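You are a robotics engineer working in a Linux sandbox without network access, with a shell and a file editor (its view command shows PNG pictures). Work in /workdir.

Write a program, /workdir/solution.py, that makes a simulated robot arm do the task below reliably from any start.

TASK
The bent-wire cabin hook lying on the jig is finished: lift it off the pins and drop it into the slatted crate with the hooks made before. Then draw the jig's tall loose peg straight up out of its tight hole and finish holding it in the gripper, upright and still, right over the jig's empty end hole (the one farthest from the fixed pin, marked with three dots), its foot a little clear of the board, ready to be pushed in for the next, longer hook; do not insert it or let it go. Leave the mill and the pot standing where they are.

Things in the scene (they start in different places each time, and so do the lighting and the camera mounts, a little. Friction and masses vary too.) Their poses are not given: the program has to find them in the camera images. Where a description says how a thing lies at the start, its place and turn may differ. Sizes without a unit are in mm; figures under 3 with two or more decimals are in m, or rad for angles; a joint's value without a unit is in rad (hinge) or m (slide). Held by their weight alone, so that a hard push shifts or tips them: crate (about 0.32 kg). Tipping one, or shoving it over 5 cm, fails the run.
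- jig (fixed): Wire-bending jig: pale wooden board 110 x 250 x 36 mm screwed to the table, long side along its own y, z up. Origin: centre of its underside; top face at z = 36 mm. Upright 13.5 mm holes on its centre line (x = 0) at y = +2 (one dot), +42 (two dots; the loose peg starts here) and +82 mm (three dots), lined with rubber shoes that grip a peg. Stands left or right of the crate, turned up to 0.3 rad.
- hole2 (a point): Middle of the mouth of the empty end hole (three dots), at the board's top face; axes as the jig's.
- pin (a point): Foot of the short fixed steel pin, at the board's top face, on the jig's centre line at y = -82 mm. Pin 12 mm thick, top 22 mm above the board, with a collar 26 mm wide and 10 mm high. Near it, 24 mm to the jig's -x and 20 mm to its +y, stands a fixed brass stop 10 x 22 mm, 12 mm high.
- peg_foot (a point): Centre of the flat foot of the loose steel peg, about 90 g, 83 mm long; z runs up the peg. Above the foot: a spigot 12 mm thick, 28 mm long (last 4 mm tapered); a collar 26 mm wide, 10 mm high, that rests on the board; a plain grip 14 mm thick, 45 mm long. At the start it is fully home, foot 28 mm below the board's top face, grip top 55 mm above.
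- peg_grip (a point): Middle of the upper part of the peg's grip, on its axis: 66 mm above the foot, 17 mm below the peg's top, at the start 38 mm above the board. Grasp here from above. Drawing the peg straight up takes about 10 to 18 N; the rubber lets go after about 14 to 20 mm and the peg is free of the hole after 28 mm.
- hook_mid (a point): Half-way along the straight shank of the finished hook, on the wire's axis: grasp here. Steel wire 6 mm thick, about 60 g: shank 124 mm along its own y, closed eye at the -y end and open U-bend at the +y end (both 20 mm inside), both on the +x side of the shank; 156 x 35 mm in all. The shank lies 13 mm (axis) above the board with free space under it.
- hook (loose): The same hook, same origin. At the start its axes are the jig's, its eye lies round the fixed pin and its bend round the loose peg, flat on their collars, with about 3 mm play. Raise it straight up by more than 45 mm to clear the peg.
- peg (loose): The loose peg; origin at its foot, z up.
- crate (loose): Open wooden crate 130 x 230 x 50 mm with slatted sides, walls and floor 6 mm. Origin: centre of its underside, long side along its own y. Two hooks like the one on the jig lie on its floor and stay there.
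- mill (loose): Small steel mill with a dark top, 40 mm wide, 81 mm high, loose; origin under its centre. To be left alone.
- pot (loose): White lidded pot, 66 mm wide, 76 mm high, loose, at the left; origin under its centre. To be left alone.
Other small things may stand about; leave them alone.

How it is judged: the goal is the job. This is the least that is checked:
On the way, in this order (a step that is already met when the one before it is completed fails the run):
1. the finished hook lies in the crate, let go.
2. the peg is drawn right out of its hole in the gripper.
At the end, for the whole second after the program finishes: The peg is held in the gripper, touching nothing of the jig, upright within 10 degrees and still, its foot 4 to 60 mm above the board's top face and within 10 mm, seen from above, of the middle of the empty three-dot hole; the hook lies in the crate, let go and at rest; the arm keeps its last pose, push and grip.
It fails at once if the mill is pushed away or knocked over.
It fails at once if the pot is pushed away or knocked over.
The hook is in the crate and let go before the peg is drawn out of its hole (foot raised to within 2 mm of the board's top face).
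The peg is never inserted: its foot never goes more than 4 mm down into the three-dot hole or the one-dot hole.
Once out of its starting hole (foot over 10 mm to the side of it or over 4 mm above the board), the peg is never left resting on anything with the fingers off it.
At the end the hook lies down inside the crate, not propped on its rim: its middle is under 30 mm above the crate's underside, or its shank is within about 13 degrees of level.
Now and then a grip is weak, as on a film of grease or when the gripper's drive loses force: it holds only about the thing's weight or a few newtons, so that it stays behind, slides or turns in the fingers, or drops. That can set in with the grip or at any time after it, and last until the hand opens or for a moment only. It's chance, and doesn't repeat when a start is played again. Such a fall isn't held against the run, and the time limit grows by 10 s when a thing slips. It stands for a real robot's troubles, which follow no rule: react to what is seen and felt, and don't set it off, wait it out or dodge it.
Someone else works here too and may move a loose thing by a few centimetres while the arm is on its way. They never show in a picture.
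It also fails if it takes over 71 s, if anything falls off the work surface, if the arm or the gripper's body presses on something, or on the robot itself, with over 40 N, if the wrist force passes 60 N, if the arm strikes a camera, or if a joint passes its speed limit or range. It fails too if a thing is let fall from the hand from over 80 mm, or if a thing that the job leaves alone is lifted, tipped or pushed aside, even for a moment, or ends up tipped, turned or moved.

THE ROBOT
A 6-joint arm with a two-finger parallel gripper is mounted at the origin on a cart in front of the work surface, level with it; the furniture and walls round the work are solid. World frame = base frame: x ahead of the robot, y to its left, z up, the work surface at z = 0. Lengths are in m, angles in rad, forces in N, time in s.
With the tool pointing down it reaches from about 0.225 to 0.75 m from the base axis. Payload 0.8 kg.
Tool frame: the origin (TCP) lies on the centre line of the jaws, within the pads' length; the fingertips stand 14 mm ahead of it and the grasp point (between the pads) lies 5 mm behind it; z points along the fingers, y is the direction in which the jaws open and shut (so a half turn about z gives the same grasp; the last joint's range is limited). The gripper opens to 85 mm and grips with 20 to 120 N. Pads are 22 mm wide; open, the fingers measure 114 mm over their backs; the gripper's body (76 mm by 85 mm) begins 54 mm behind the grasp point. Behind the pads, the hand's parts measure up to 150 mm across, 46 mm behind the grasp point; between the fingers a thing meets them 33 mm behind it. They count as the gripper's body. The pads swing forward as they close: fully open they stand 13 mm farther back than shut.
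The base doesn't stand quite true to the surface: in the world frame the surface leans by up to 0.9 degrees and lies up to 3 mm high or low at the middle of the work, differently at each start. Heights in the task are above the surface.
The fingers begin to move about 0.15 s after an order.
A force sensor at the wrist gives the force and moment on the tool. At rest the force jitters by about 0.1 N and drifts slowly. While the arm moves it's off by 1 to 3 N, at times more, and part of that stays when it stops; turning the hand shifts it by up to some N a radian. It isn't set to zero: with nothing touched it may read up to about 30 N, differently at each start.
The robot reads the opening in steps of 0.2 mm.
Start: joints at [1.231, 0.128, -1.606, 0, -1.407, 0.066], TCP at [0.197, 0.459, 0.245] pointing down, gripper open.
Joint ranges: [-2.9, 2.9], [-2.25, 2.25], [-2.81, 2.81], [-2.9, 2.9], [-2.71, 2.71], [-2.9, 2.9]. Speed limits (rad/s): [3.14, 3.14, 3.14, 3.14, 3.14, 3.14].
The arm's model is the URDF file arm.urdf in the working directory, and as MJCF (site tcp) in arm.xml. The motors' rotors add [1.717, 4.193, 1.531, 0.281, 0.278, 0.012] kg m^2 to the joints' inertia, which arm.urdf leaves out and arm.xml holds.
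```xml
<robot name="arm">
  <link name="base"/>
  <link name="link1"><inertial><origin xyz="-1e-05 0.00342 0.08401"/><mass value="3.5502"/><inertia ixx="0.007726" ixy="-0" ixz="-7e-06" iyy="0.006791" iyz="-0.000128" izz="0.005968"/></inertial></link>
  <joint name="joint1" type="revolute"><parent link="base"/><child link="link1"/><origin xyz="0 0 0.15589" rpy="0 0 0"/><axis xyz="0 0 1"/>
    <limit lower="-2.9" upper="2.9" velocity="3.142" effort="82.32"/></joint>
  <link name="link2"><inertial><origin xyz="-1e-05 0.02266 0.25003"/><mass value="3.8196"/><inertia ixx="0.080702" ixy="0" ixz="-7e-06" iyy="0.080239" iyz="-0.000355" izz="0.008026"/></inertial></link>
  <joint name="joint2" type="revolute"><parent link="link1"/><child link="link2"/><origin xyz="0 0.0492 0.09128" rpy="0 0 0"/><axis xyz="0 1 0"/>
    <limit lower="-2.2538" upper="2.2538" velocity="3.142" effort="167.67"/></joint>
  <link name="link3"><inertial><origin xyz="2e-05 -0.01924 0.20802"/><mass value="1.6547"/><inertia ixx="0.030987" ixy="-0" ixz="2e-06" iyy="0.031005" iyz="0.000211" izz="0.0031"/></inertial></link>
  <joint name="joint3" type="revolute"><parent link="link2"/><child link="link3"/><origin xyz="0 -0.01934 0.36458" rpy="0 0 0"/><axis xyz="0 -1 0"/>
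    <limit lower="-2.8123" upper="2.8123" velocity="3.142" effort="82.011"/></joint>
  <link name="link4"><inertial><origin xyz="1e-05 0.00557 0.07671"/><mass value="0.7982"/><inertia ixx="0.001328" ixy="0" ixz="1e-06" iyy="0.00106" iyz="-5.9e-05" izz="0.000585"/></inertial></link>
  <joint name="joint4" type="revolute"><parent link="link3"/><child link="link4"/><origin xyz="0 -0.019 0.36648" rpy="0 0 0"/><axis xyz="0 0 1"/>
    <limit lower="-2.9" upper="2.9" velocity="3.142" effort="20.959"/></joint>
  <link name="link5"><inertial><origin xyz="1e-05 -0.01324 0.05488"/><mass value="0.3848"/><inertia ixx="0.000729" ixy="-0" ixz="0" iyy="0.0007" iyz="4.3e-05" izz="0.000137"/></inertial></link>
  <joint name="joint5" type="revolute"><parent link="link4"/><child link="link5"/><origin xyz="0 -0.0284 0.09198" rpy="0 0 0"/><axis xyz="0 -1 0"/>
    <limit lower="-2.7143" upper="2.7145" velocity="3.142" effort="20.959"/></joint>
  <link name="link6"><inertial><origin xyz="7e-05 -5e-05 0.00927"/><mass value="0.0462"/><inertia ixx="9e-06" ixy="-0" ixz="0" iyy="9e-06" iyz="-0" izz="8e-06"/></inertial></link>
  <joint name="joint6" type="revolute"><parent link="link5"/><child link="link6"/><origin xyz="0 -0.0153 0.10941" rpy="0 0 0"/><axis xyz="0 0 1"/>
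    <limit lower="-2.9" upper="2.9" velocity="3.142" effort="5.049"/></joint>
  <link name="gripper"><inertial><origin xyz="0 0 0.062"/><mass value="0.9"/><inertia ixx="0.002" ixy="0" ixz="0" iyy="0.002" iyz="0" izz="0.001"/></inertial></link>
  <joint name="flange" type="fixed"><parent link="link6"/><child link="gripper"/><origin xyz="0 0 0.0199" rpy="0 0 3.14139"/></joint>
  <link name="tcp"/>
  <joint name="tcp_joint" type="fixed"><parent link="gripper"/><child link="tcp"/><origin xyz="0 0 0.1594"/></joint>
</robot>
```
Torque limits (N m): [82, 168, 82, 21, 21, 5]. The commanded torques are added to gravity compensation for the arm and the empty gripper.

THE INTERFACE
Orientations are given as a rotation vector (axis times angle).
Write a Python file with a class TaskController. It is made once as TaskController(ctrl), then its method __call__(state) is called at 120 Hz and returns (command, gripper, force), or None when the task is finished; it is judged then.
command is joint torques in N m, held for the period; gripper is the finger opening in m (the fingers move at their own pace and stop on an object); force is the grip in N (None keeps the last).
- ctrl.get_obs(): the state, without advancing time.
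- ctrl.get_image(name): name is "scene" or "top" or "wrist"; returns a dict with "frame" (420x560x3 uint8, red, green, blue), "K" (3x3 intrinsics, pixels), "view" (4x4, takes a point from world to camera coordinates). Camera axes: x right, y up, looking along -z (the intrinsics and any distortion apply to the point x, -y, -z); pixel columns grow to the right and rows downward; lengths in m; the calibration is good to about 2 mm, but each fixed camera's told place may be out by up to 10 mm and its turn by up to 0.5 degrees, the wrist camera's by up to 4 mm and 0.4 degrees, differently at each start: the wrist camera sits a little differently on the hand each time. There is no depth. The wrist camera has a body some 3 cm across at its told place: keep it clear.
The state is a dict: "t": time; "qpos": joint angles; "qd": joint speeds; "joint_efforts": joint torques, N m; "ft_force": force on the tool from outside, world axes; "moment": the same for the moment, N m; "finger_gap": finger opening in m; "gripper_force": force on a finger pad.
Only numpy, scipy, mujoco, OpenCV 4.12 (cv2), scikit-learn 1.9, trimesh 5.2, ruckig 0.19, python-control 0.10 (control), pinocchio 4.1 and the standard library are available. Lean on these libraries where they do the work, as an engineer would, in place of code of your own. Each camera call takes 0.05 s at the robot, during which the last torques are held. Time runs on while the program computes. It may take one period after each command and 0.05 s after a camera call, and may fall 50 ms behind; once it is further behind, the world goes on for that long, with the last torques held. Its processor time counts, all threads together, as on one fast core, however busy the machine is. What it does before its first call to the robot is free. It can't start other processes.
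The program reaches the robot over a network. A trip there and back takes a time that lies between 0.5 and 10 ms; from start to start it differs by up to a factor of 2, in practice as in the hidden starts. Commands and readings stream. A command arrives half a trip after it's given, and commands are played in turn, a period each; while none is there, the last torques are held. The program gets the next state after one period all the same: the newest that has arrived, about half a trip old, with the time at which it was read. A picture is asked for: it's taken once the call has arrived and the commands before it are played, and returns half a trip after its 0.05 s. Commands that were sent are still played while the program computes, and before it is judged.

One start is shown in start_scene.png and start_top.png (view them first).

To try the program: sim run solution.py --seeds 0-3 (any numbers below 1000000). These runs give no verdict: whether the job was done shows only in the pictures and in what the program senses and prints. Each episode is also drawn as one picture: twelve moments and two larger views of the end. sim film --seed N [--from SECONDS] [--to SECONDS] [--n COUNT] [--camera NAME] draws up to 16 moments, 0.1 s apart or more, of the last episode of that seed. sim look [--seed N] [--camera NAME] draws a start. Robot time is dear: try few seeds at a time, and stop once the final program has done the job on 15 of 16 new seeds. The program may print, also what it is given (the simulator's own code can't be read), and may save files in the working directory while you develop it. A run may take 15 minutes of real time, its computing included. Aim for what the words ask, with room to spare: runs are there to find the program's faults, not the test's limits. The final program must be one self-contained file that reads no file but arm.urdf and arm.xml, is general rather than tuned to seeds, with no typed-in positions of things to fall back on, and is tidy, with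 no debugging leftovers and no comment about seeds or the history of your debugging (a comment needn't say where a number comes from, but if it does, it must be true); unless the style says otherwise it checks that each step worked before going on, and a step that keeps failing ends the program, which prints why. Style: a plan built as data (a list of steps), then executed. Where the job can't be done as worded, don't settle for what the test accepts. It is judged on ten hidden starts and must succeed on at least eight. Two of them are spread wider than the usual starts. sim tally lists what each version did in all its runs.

View /workdir/start_scene.png

View /workdir/start_top.png

```bash
cd /workdir; ls -la; cat arm.xml; sim --help; nproc
```

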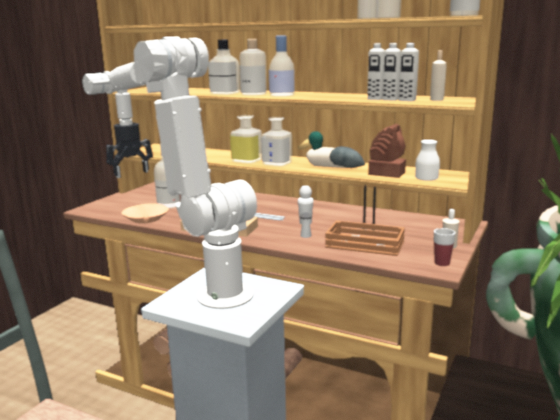

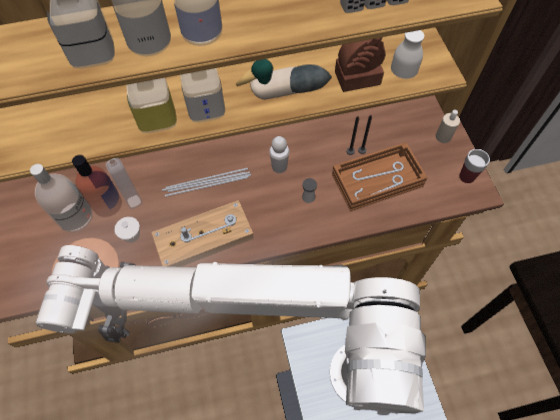

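```text
total 652
drwxr-xr-x  3 agent agent   4096 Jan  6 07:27 .
drwxr-xr-x 23 root  root    4096 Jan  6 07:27 ..
-rw-r--r--  1 agent agent   3029 Jan  1  1970 arm.urdf
-rw-r--r--  1 agent agent   2066 Jan  1  1970 arm.xml
drwxr-xr-x  2 agent agent   4096 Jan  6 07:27 pics
-rw-r--r--  1 agent agent 320666 Jan  1  1970 start_scene.png
-rw-r--r--  1 agent agent 319609 Jan  1  1970 start_top.png
<mujoco model="arm">
  <compiler angle="radian" eulerseq="XYZ"/>
  <worldbody>
    <body name="link1" pos="0 0 0.15589" euler="0 0 0">
      <joint name="joint1" axis="0 0 1" range="-2.9 2.9" armature="1.72"/>
      <inertial pos="-1e-05 0.00342 0.08401" mass="3.5502" fullinertia="0.007726 0.006791 0.005968 -0 -7e-06 -0.000128"/>
      <body name="link2" pos="0 0.0492 0.09128" euler="0 0 0">
        <joint name="joint2" axis="0 1 0" range="-2.2538 2.2538" armature="4.19"/>
        <inertial pos="-1e-05 0.02266 0.25003" mass="3.8196" fullinertia="0.080702 0.080239 0.008026 0 -7e-06 -0.000355"/>
        <body name="link3" pos="0 -0.01934 0.36458" euler="0 0 0">
          <joint name="joint3" axis="0 -1 0" range="-2.8123 2.8123" armature="1.53"/>
          <inertial pos="2e-05 -0.01924 0.20802" mass="1.6547" fullinertia="0.030987 0.031005 0.0031 -0 2e-06 0.000211"/>
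          <body name="link4" pos="0 -0.019 0.36648" euler="0 0 0">
            <joint name="joint4" axis="0 0 1" range="-2.9 2.9" armature="0.281"/>
            <inertial pos="1e-05 0.00557 0.07671" mass="0.7982" fullinertia="0.001328 0.00106 0.000585 0 1e-06 -5.9e-05"/>
            <body name="link5" pos="0 -0.0284 0.09198" euler="0 0 0">
              <joint name="joint5" axis="0 -1 0" range="-2.7143 2.7145" armature="0.278"/>
              <inertial pos="1e-05 -0.01324 0.05488" mass="0.3848" fullinertia="0.000729 0.0007 0.000137 -0 0 4.3e-05"/>
              <body name="link6" pos="0 -0.0153 0.10941" euler="0 0 0">
                <joint name="joint6" axis="0 0 1" range="-2.9 2.9" armature="0.0121"/>
                <inertial pos="7e-05 -5e-05 0.00927" mass="0.0462" fullinertia="9e-06 9e-06 8e-06 -0 0 -0"/>
                <body name="gripper" pos="0 0 0.0199" euler="0 0 3.14139">
                  <inertial pos="0 0 0.062" mass="0.9" diaginertia="0.002 0.002 0.001"/>
                  <site name="tcp" pos="0 0 0.1594"/>
                </body>
              </body>
            </body>
          </body>
        </body>
      </body>
    </body>
  </worldbody>
</mujoco>usage: sim [-h] {run,look,film,tally} ...

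positional arguments:
  {run,look,film,tally}

options:
  -h, --help            show this help message and exit
4
```

```bash
cd /workdir; for c in run look film tally; do sim $c --help; done; sim look --seed 1; sim look --seed 1 --camera wrist; ls pics; python -c "import matplotlib; print('mpl')"; python --version
```

```text
usage: sim run [-h] [--seeds SEEDS] [--film] program

positional arguments:
  program

options:
  -h, --help     show this help message and exit
  --seeds SEEDS
  --film
usage: sim look [-h] [--seed SEED] [--camera CAMERA]

options:
  -h, --help       show this help message and exit
  --seed SEED
  --camera CAMERA
usage: sim film [-h] [--seed SEED] [--from START] [--to STOP] [--n N]
                [--camera CAMERA]

options:
  -h, --help       show this help message and exit
  --seed SEED
  --from START
  --to STOP
  --n N
  --camera CAMERA
usage: sim tally [-h] [program]

positional arguments:
  program

options:
  -h, --help  show this help message and exit
picture: /workdir/pics/look_1.png
picture: /workdir/pics/look_2.png
look_1.png
look_2.png
mpl
Python 3.13.15
```

View /workdir/pics/look_1.png

View /workdir/pics/look_2.png

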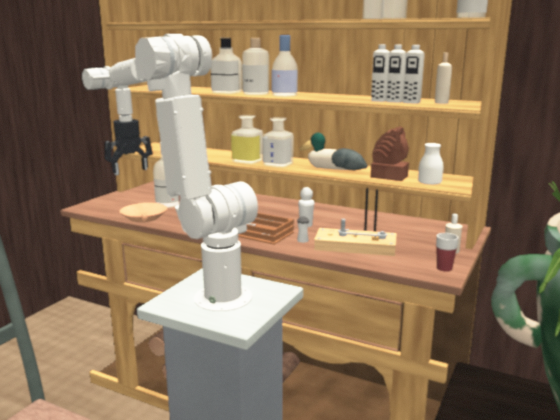

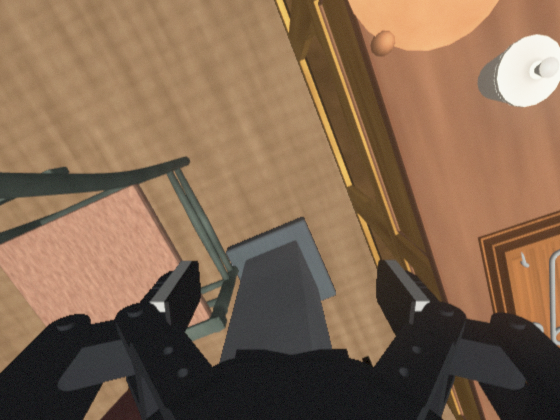

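```bash
cd /workdir; mkdir -p dev; cat > dev/probe.py <<'E'
import numpy as np, pickle, time
class TaskController:
    def __init__(s, ctrl):
        s.c=ctrl; s.n=0
    def __call__(s, st):
        s.n+=1
        if s.n==1:
            d={k:s.c.get_image(k) for k in ("top","scene","wrist")}
            d['st']=st
            pickle.dump(d,open('/workdir/dev/probe_%d.pkl'%int(time.time()*10),'wb'))
            np.set_printoptions(precision=4,suppress=True)
            print(st)
            for k in ("top","scene","wrist"):
                print(k,list(d[k].keys()),d[k]['K'],np.linalg.inv(d[k]['view']),sep='\n')
        if s.n>3: return None
        return np.zeros(6),0.085,None
E
sim run dev/probe.py --seeds 0-5; ls dev pics
```

```text
seed 0: ran (1.47 s)
  peaks (forces smoothed over 0.04 s; joint_speed as a share of its limit): {'wrist_N': 0.04, 'joint_speed': 0.0}
  printed:
    {'t': 0.0, 'qpos': array([ 1.2307,  0.1286, -1.6073,  0.0001, -1.407 ,  0.0659]), 'qd': array([ 0.0005, -0.0003, -0.0009, -0.0004, -0.0008, -0.    ]), 'joint_efforts': array([  0.0046, -15.6369,  12.6774,  -0.5641,  -0.0299,   0.0176]), 'ft_force': array([  4.6268,   8.9904, -15.0651]), 'moment': array([ 0.2153, -0.2716, -0.095 ]), 'gripper_force': 0.0, 'finger_gap': 0.08541}
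    top
    ['frame', 'K', 'view']
    [[492.0921   0.     275.3164]
     [  0.     492.0921 201.8599]
     [  0.       0.       1.    ]]
    [[-0.1942  0.8448 -0.4986 -0.1584]
     [-0.9809 -0.1698  0.0944  0.2181]
     [-0.0049  0.5074  0.8617  1.2101]
     [ 0.      0.      0.      1.    ]]
    scene
    ['frame', 'K', 'view']
    [[557.2603   0.     279.9248]
     [  0.     557.2603 213.7606]
     [  0.       0.       1.    ]]
    [[ 0.4518  0.2913 -0.8432 -1.1046]
     [-0.8911  0.1033 -0.4418 -0.7654]
     [-0.0416  0.951   0.3062  0.647 ]
     [ 0.      0.      0.      1.    ]]
    wrist
    ['frame', 'K', 'view']
    [[295.7143   0.     283.432 ]
     [  0.     295.7143 209.1244]
     [  0.       0.       1.    ]]
    [[ 0.9187  0.3799  0.1076  0.2209]
     [-0.3949  0.8836  0.2516  0.5242]
     [ 0.0005 -0.2736  0.9618  0.3728]
     [ 0.      0.      0.      1.    ]]
seed 1: ran (1.47 s)
  peaks (forces smoothed over 0.04 s; joint_speed as a share of its limit): {'wrist_N': 0.04, 'joint_speed': 0.0}
  printed:
    {'t': 0.0, 'qpos': array([ 1.2307,  0.1286, -1.6073,  0.0001, -1.407 ,  0.0659]), 'qd': array([-0.0002,  0.0002, -0.0008, -0.    ,  0.001 ,  0.0008]), 'joint_efforts': array([ -0.151 , -15.4566,  12.749 ,  -0.5751,   0.0429,   0.0409]), 'ft_force': array([ 1.3658, -8.5011, -3.8829]), 'moment': array([-0.0845,  0.0405, -0.1051]), 'gripper_force': 0.0, 'finger_gap': 0.08541}
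    top
    ['frame', 'K', 'view']
    [[492.0921   0.     275.3164]
     [  0.     492.0921 201.8599]
     [  0.       0.       1.    ]]
    [[-0.236   0.8511 -0.4689 -0.149 ]
     [-0.9717 -0.2122  0.1039  0.22  ]
     [-0.0111  0.4801  0.8771  1.2062]
     [ 0.      0.      0.      1.    ]]
    scene
    ['frame', 'K', 'view']
    [[557.2603   0.     279.9248]
     [  0.     557.2603 213.7606]
     [  0.       0.       1.    ]]
    [[ 0.4633  0.2863 -0.8387 -1.0787]
     [-0.8861  0.1382 -0.4423 -0.7399]
     [-0.0107  0.9481  0.3177  0.6698]
     [ 0.      0.      0.      1.    ]]
    wrist
    ['frame', 'K', 'view']
    [[295.7143   0.     283.432 ]
     [  0.     295.7143 209.1244]
     [  0.       0.       1.    ]]
    [[ 0.9187  0.3799  0.1077  0.2209]
     [-0.3949  0.8836  0.2516  0.5242]
     [ 0.0005 -0.2736  0.9618  0.3728]
     [ 0.      0.      0.      1.    ]]
seed 2: ran (1.47 s)
  peaks (forces smoothed over 0.04 s; joint_speed as a share of its limit): {'wrist_N': 0.02, 'joint_speed': 0.0}
  printed:
    {'t': 0.0, 'qpos': array([ 1.2307,  0.1286, -1.6073,  0.0001, -1.407 ,  0.0659]), 'qd': array([-0.0003, -0.0004,  0.0006,  0.0003,  0.0006, -0.0007]), 'joint_efforts': array([  0.0449, -15.7876,  12.6644,  -0.5607,  -0.0314,  -0.0316]), 'ft_force': array([ -0.3451,  -3.2967, -12.9099]), 'moment': array([ 0.1223,  0.1715, -0.0458]), 'gripper_force': 0.0, 'finger_gap': 0.08541}
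    top
    ['frame', 'K', 'view']
    [[492.0921   0.     275.3164]
     [  0.     492.0921 201.8599]
     [  0.       0.       1.    ]]
    [[-0.2158  0.8419 -0.4946 -0.1774]
     [-0.976  -0.2007  0.0842  0.1968]
     [-0.0284  0.5009  0.8651  1.2307]
     [ 0.      0.      0.      1.    ]]
    scene
    ['frame', 'K', 'view']
    [[557.2603   0.     279.9248]
     [  0.     557.2603 213.7606]
     [  0.       0.       1.    ]]
    [[ 0.4632  0.2728 -0.8432 -1.1124]
     [-0.8862  0.1336 -0.4436 -0.7638]
     [-0.0084  0.9528  0.3036  0.642 ]
     [ 0.      0.      0.      1.    ]]
    wrist
    ['frame', 'K', 'view']
    [[295.7143   0.     283.432 ]
     [  0.     295.7143 209.1244]
     [  0.       0.       1.    ]]
    [[ 0.9187  0.3799  0.1076  0.2209]
     [-0.3949  0.8836  0.2516  0.5242]
     [ 0.0005 -0.2736  0.9618  0.3728]
     [ 0.      0.      0.      1.    ]]
seed 3: ran (1.47 s)
  peaks (forces smoothed over 0.04 s; joint_speed as a share of its limit): {'wrist_N': 0.02, 'joint_speed': 0.0}
  printed:
    {'t': 0.0, 'qpos': array([ 1.2307,  0.1286, -1.6073,  0.0001, -1.407 ,  0.0659]), 'qd': array([-0.0004,  0.0005,  0.0001,  0.0005, -0.0002, -0.0005]), 'joint_efforts': array([  0.2155, -15.8211,  12.6601,  -0.4854,  -0.0076,  -0.0063]), 'ft_force': array([ 4.2223, -0.0546,  0.3208]), 'moment': array([-0.0055, -0.0544, -0.0233]), 'gripper_force': 0.0, 'finger_gap': 0.08541}
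    top
    ['frame', 'K', 'view']
    [[492.0921   0.     275.3164]
     [  0.     492.0921 201.8599]
     [  0.       0.       1.    ]]
    [[-0.1944  0.8454 -0.4975 -0.1775]
     [-0.9809 -0.1714  0.0921  0.2042]
     [-0.0074  0.5059  0.8626  1.2143]
     [ 0.      0.      0.      1.    ]]
    scene
    ['frame', 'K', 'view']
    [[557.2603   0.     279.9248]
     [  0.     557.2603 213.7606]
     [  0.       0.       1.    ]]
    [[ 0.4795  0.2442 -0.8429 -1.1094]
     [-0.877   0.1664 -0.4507 -0.7472]
     [ 0.0302  0.9553  0.294   0.6305]
     [ 0.      0.      0.      1.    ]]
    wrist
    ['frame', 'K', 'view']
    [[295.7143   0.     283.432 ]
     [  0.     295.7143 209.1244]
     [  0.       0.       1.    ]]
    [[ 0.9187  0.38    0.1076  0.2209]
     [-0.3949  0.8836  0.2516  0.5242]
     [ 0.0005 -0.2736  0.9618  0.3728]
     [ 0.      0.      0.      1.    ]]
seed 4: ran (1.47 s)
  peaks (forces smoothed over 0.04 s; joint_speed as a share of its limit): {'wrist_N': 0.03, 'joint_speed': 0.0}
  printed:
    {'t': 0.0, 'qpos': array([ 1.2307,  0.1286, -1.6073,  0.0001, -1.407 ,  0.0659]), 'qd': array([-0.0001,  0.0002, -0.0003, -0.0004, -0.0004,  0.0002]), 'joint_efforts': array([ -0.1065, -15.5206,  12.718 ,  -0.5573,  -0.04  ,  -0.024 ]), 'ft_force': array([-10.4657,  -0.8411,  -3.1854]), 'moment': array([ 0.0117,  0.3239, -0.1096]), 'gripper_force': 0.0, 'finger_gap': 0.08541}
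    top
    ['frame', 'K', 'view']
    [[492.0921   0.     275.3164]
     [  0.     492.0921 201.8599]
     [  0.       0.       1.    ]]
    [[-0.2353  0.838  -0.4923 -0.1507]
     [-0.9719 -0.2086  0.1095  0.2208]
     [-0.0109  0.5042  0.8635  1.2015]
     [ 0.      0.      0.      1.    ]]
    scene
    ['frame', 'K', 'view']
    [[557.2603   0.     279.9248]
     [  0.     557.2603 213.7606]
     [  0.       0.       1.    ]]
    [[ 0.4601  0.2971 -0.8367 -1.0883]
     [-0.8879  0.1574 -0.4324 -0.7324]
     [ 0.0032  0.9418  0.3362  0.6938]
     [ 0.      0.      0.      1.    ]]
    wrist
    ['frame', 'K', 'view']
    [[295.7143   0.     283.432 ]
     [  0.     295.7143 209.1244]
     [  0.       0.       1.    ]]
    [[ 0.9187  0.3799  0.1076  0.2209]
     [-0.3949  0.8836  0.2516  0.5242]
     [ 0.0005 -0.2736  0.9618  0.3728]
     [ 0.      0.      0.      1.    ]]
seed 5: ran (1.47 s)
  peaks (forces smoothed over 0.04 s; joint_speed as a share of its limit): {'wrist_N': 0.03, 'joint_speed': 0.0}
  printed:
    {'t': 0.0, 'qpos': array([ 1.2307,  0.1286, -1.6073,  0.0001, -1.407 ,  0.0659]), 'qd': array([ 0.0003,  0.001 , -0.0005, -0.0008,  0.0003, -0.    ]), 'joint_efforts': array([ -0.0108, -15.9272,  12.605 ,  -0.5298,  -0.0849,   0.0204]), 'ft_force': array([  2.0979, -10.5892,  -2.0558]), 'moment': array([-0.6432, -0.2144,  0.4386]), 'gripper_force': 0.0, 'finger_gap': 0.08541}
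    top
    ['frame', 'K', 'view']
    [[492.0921   0.     275.3164]
     [  0.     492.0921 201.8599]
     [  0.       0.       1.    ]]
    [[-0.2143  0.8367 -0.504  -0.1862]
     [-0.9765 -0.1946  0.0922  0.2007]
     [-0.021   0.512   0.8588  1.2267]
     [ 0.      0.      0.      1.    ]]
    scene
    ['frame', 'K', 'view']
    [[557.2603   0.     279.9248]
     [  0.     557.2603 213.7606]
     [  0.       0.       1.    ]]
    [[ 0.4576  0.272  -0.8465 -1.0977]
     [-0.8888  0.115  -0.4436 -0.7377]
     [-0.0233  0.9554  0.2944  0.6408]
     [ 0.      0.      0.      1.    ]]
    wrist
    ['frame', 'K', 'view']
    [[295.7143   0.     283.432 ]
     [  0.     295.7143 209.1244]
     [  0.       0.       1.    ]]
    [[ 0.9187  0.3799  0.1076  0.2209]
     [-0.3949  0.8836  0.2516  0.5242]
     [ 0.0005 -0.2736  0.9618  0.3728]
     [ 0.      0.      0.      1.    ]]
seed 0 drawn, picture: /workdir/pics/film_6_0.png
seed 1 drawn, picture: /workdir/pics/film_6_1.png
seed 2 drawn, picture: /workdir/pics/film_6_2.png
seed 3 drawn, picture: /workdir/pics/film_6_3.png
seed 4 drawn, picture: /workdir/pics/film_6_4.png
seed 5 drawn, picture: /workdir/pics/film_6_5.png
6 run
dev:
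probe.py
probe_17992207468.pkl
probe_17992207513.pkl
probe_17992207518.pkl
probe_17992207594.pkl
probe_17992207625.pkl

pics:
film_6_0.png
film_6_1.png
film_6_2.png
film_6_3.png
film_6_4.png
film_6_5.png
look_1.png
look_2.png
```

```bash
cd /workdir; cat > dev/m.py <<'E'
import pickle,glob,cv2,numpy as np
fs=sorted(glob.glob('dev/probe_*.pkl'))
ims=[]
for f in fs:
    d=pickle.load(open(f,'rb')); c=d['top']; im=c['frame'][...,::-1].copy()
    im=cv2.resize(im[60:300],None,fx=1.7,fy=1.7,interpolation=cv2.INTER_CUBIC)
    ims.append(im)
while len(ims)%2: ims.append(ims[0]*0)
cv2.imwrite('dev/a.png',np.vstack([np.hstack(ims[i:i+2]) for i in range(0,len(ims),2)]))
d=pickle.load(open(fs[0],'rb')); c=d['top']
def rect(c,z=0,s=.001):
    xs=np.arange(0.9,0.1,-s); ys=np.arange(.7,-.7,-s)
    X,Y=np.meshgrid(xs,ys,indexing='ij')
    P=np.stack([X,Y,X*0+z,X*0+1],-1)@c['view'].T
    u=c['K'][0,0]*P[...,0]/-P[...,2]+c['K'][0,2]; v=c['K'][1,1]*-P[...,1]/-P[...,2]+c['K'][1,2]
    im=cv2.remap(c['frame'][...,::-1].copy(),u.astype('f'),v.astype('f'),cv2.INTER_CUBIC)
    for x in np.arange(.2,.9,.1):
        r=int((.9-x)/s); cv2.line(im,(0,r),(20,r),(0,255,0)); cv2.putText(im,'%.1f'%x,(22,r),0,.5,(0,255,0))
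    for y in np.arange(-.6,.7,.1):
        r=int((.7-y)/s); cv2.line(im,(r,0),(r,20),(0,255,0)); cv2.putText(im,'%.1f'%y,(r,35),0,.5,(0,255,0))
    return im
cv2.imwrite('dev/b.png',rect(c))
E
python dev/m.py
```

View /workdir/dev/a.png

View /workdir/dev/b.png

View /workdir/pics/film_6_0.png

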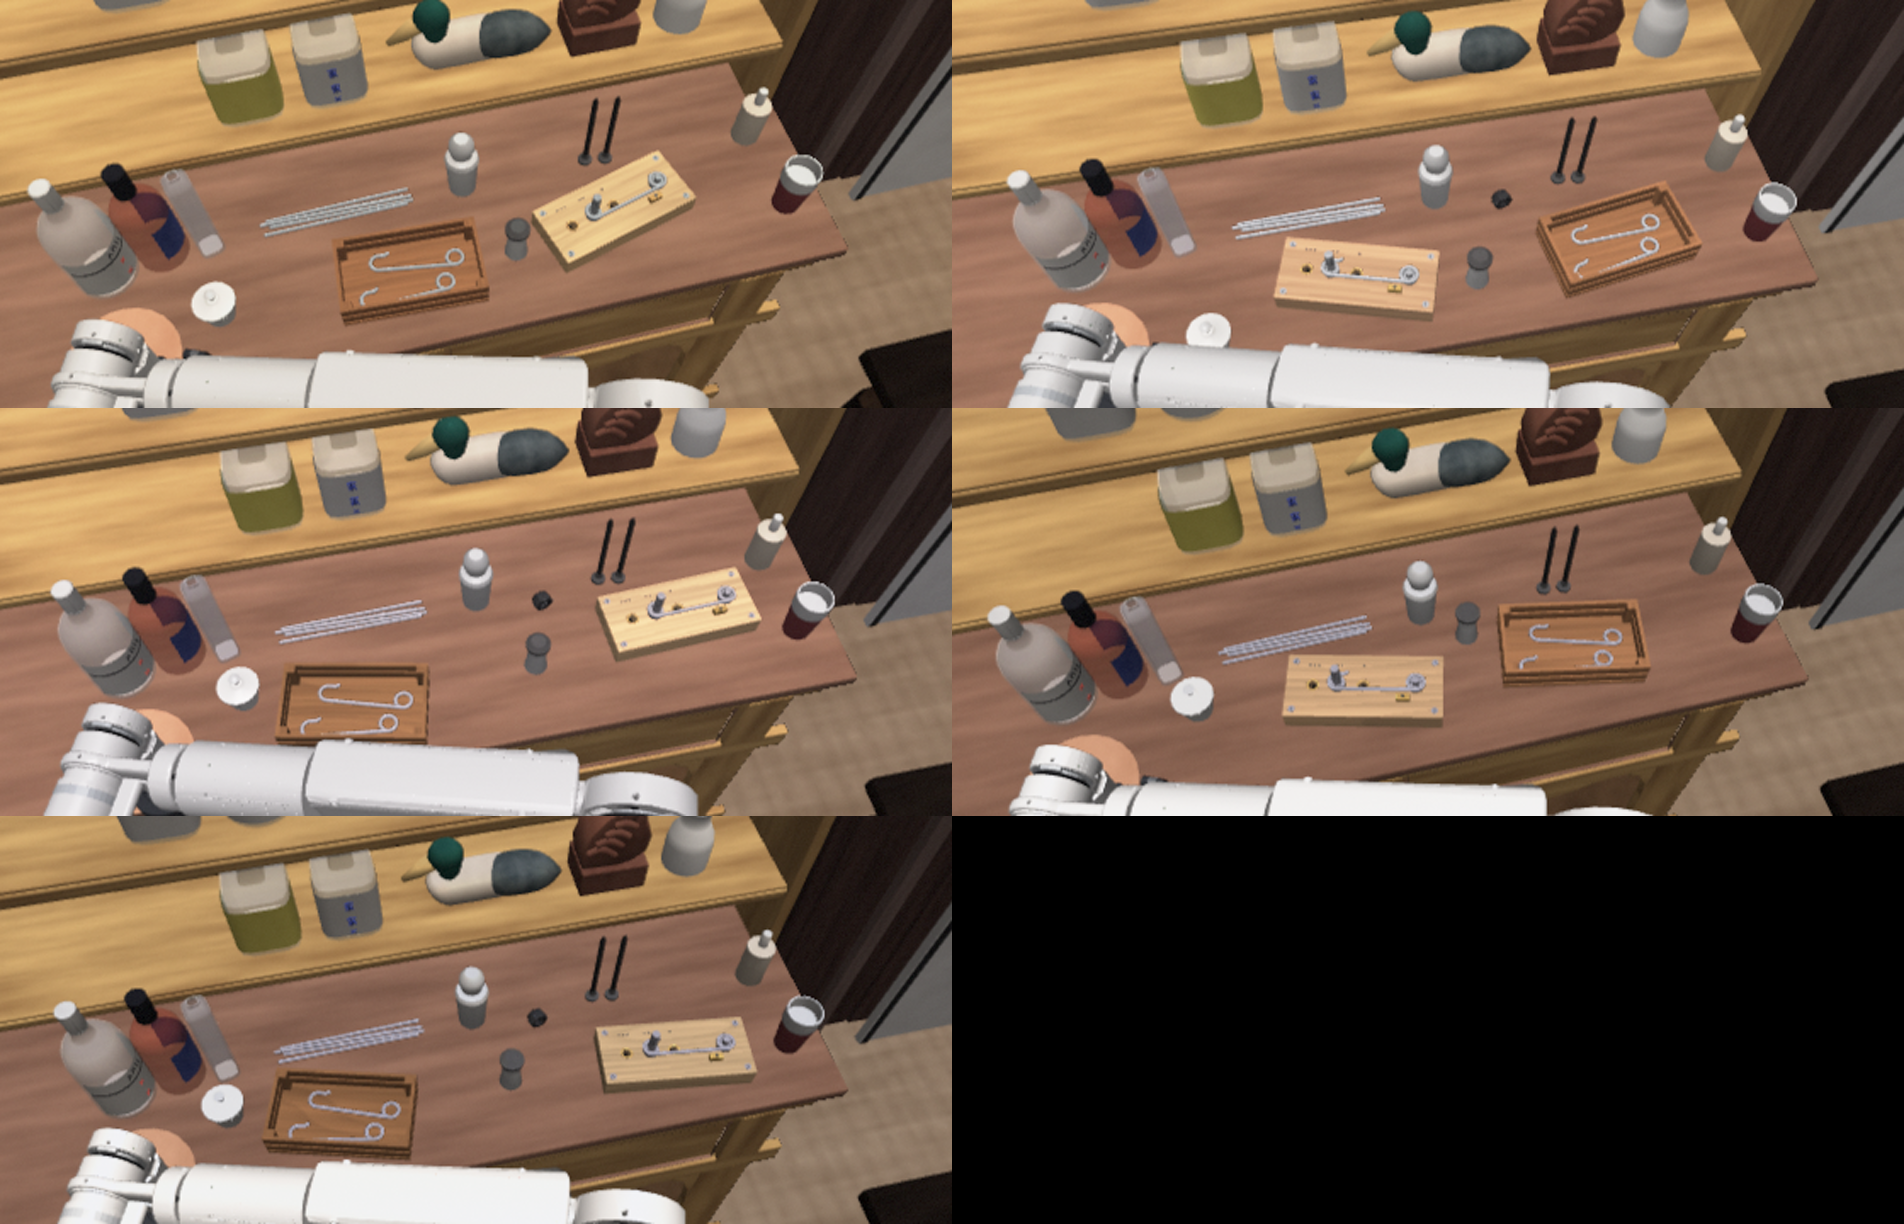

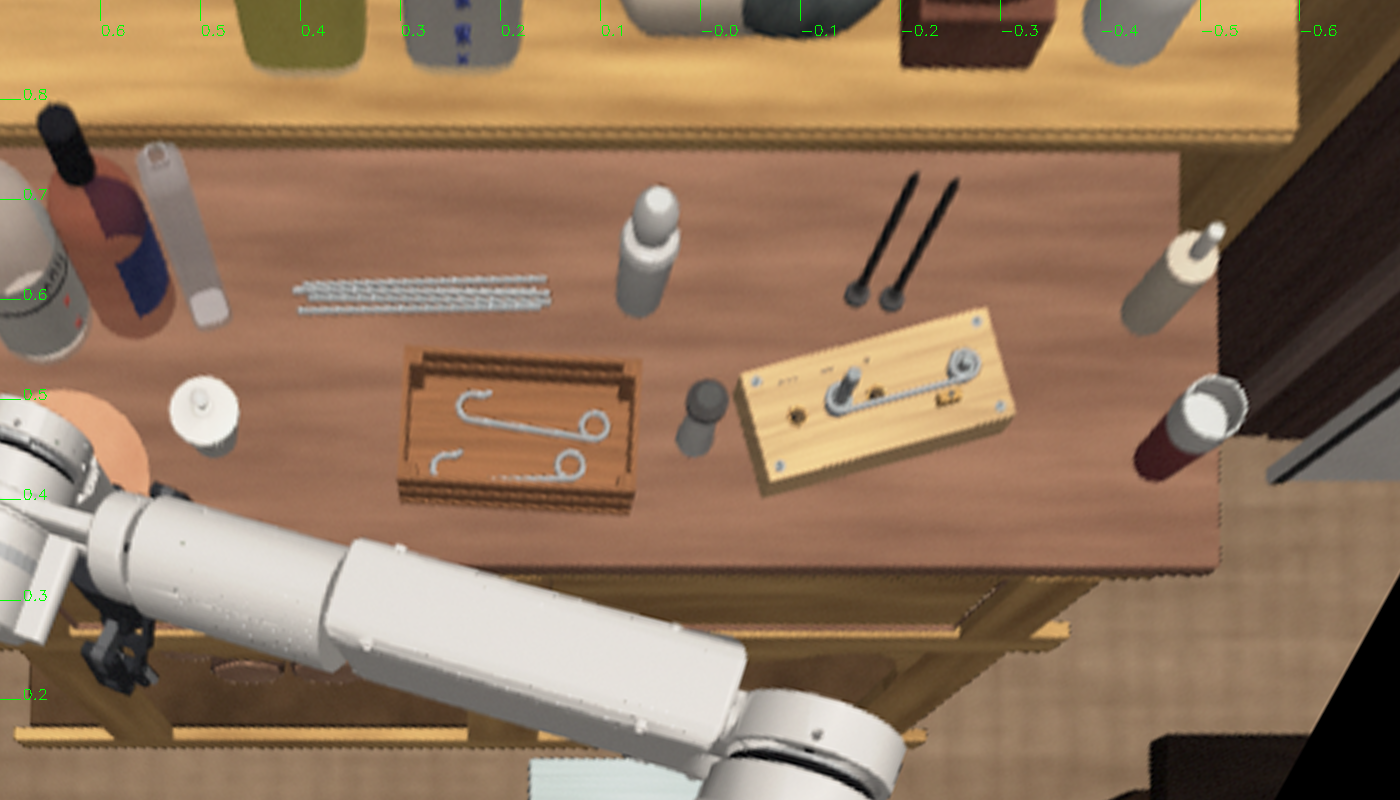

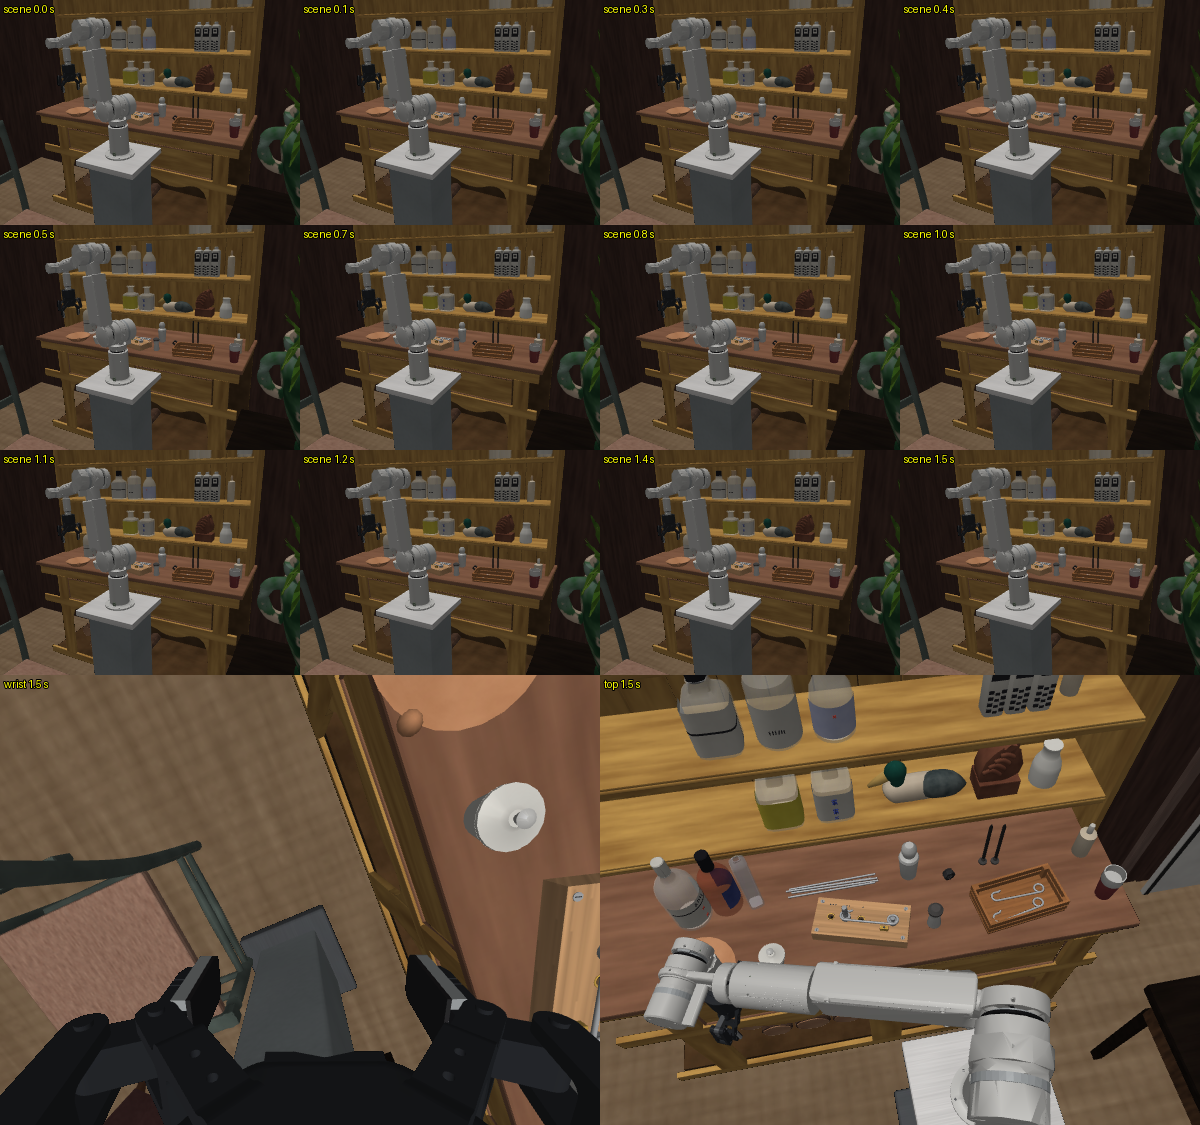

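```bash
cd /workdir; cat > dev/m2.py <<'E'
import pickle,glob,cv2,numpy as np,mujoco
np.set_printoptions(precision=4,suppress=True)
fs=sorted(glob.glob('dev/probe_*.pkl'))
d=pickle.load(open(fs[0],'rb'))
m=mujoco.MjModel.from_xml_path('arm.xml');D=mujoco.MjData(m);D.qpos[:]=d['st']['qpos'];mujoco.mj_forward(m,D)
T=np.eye(4);T[:3,:3]=D.site_xmat[0].reshape(3,3);T[:3,3]=D.site_xpos[0];print(T);print(np.linalg.inv(T)@np.linalg.inv(d['wrist']['view']))
def proj(c,P):
    P=np.c_[P,np.ones(len(P))]@c['view'].T
    return np.c_[c['K'][0,0]*P[:,0]/-P[:,2]+c['K'][0,2], c['K'][1,1]*-P[:,1]/-P[:,2]+c['K'][1,2]]
out=[]
for k in('top','scene'):
    c=d[k]; out.append(cv2.resize(c['frame'][...,::-1],None,fx=1.75,fy=1.75,interpolation=cv2.INTER_CUBIC))
cv2.imwrite('dev/a.png',np.hstack(out))
E
python dev/m2.py
```

View /workdir/dev/a.png

```text
[[ 0.3948  0.9188 -0.0006  0.1972]
 [ 0.9188 -0.3948 -0.0012  0.4591]
 [-0.0013 -0.0001 -1.      0.2447]
 [ 0.      0.      0.      1.    ]]
[[-0.0001  0.9622  0.2724  0.069 ]
 [ 1.      0.0003 -0.0004 -0.0039]
 [-0.0005  0.2724 -0.9622 -0.1282]
 [ 0.      0.      0.      1.    ]]
```

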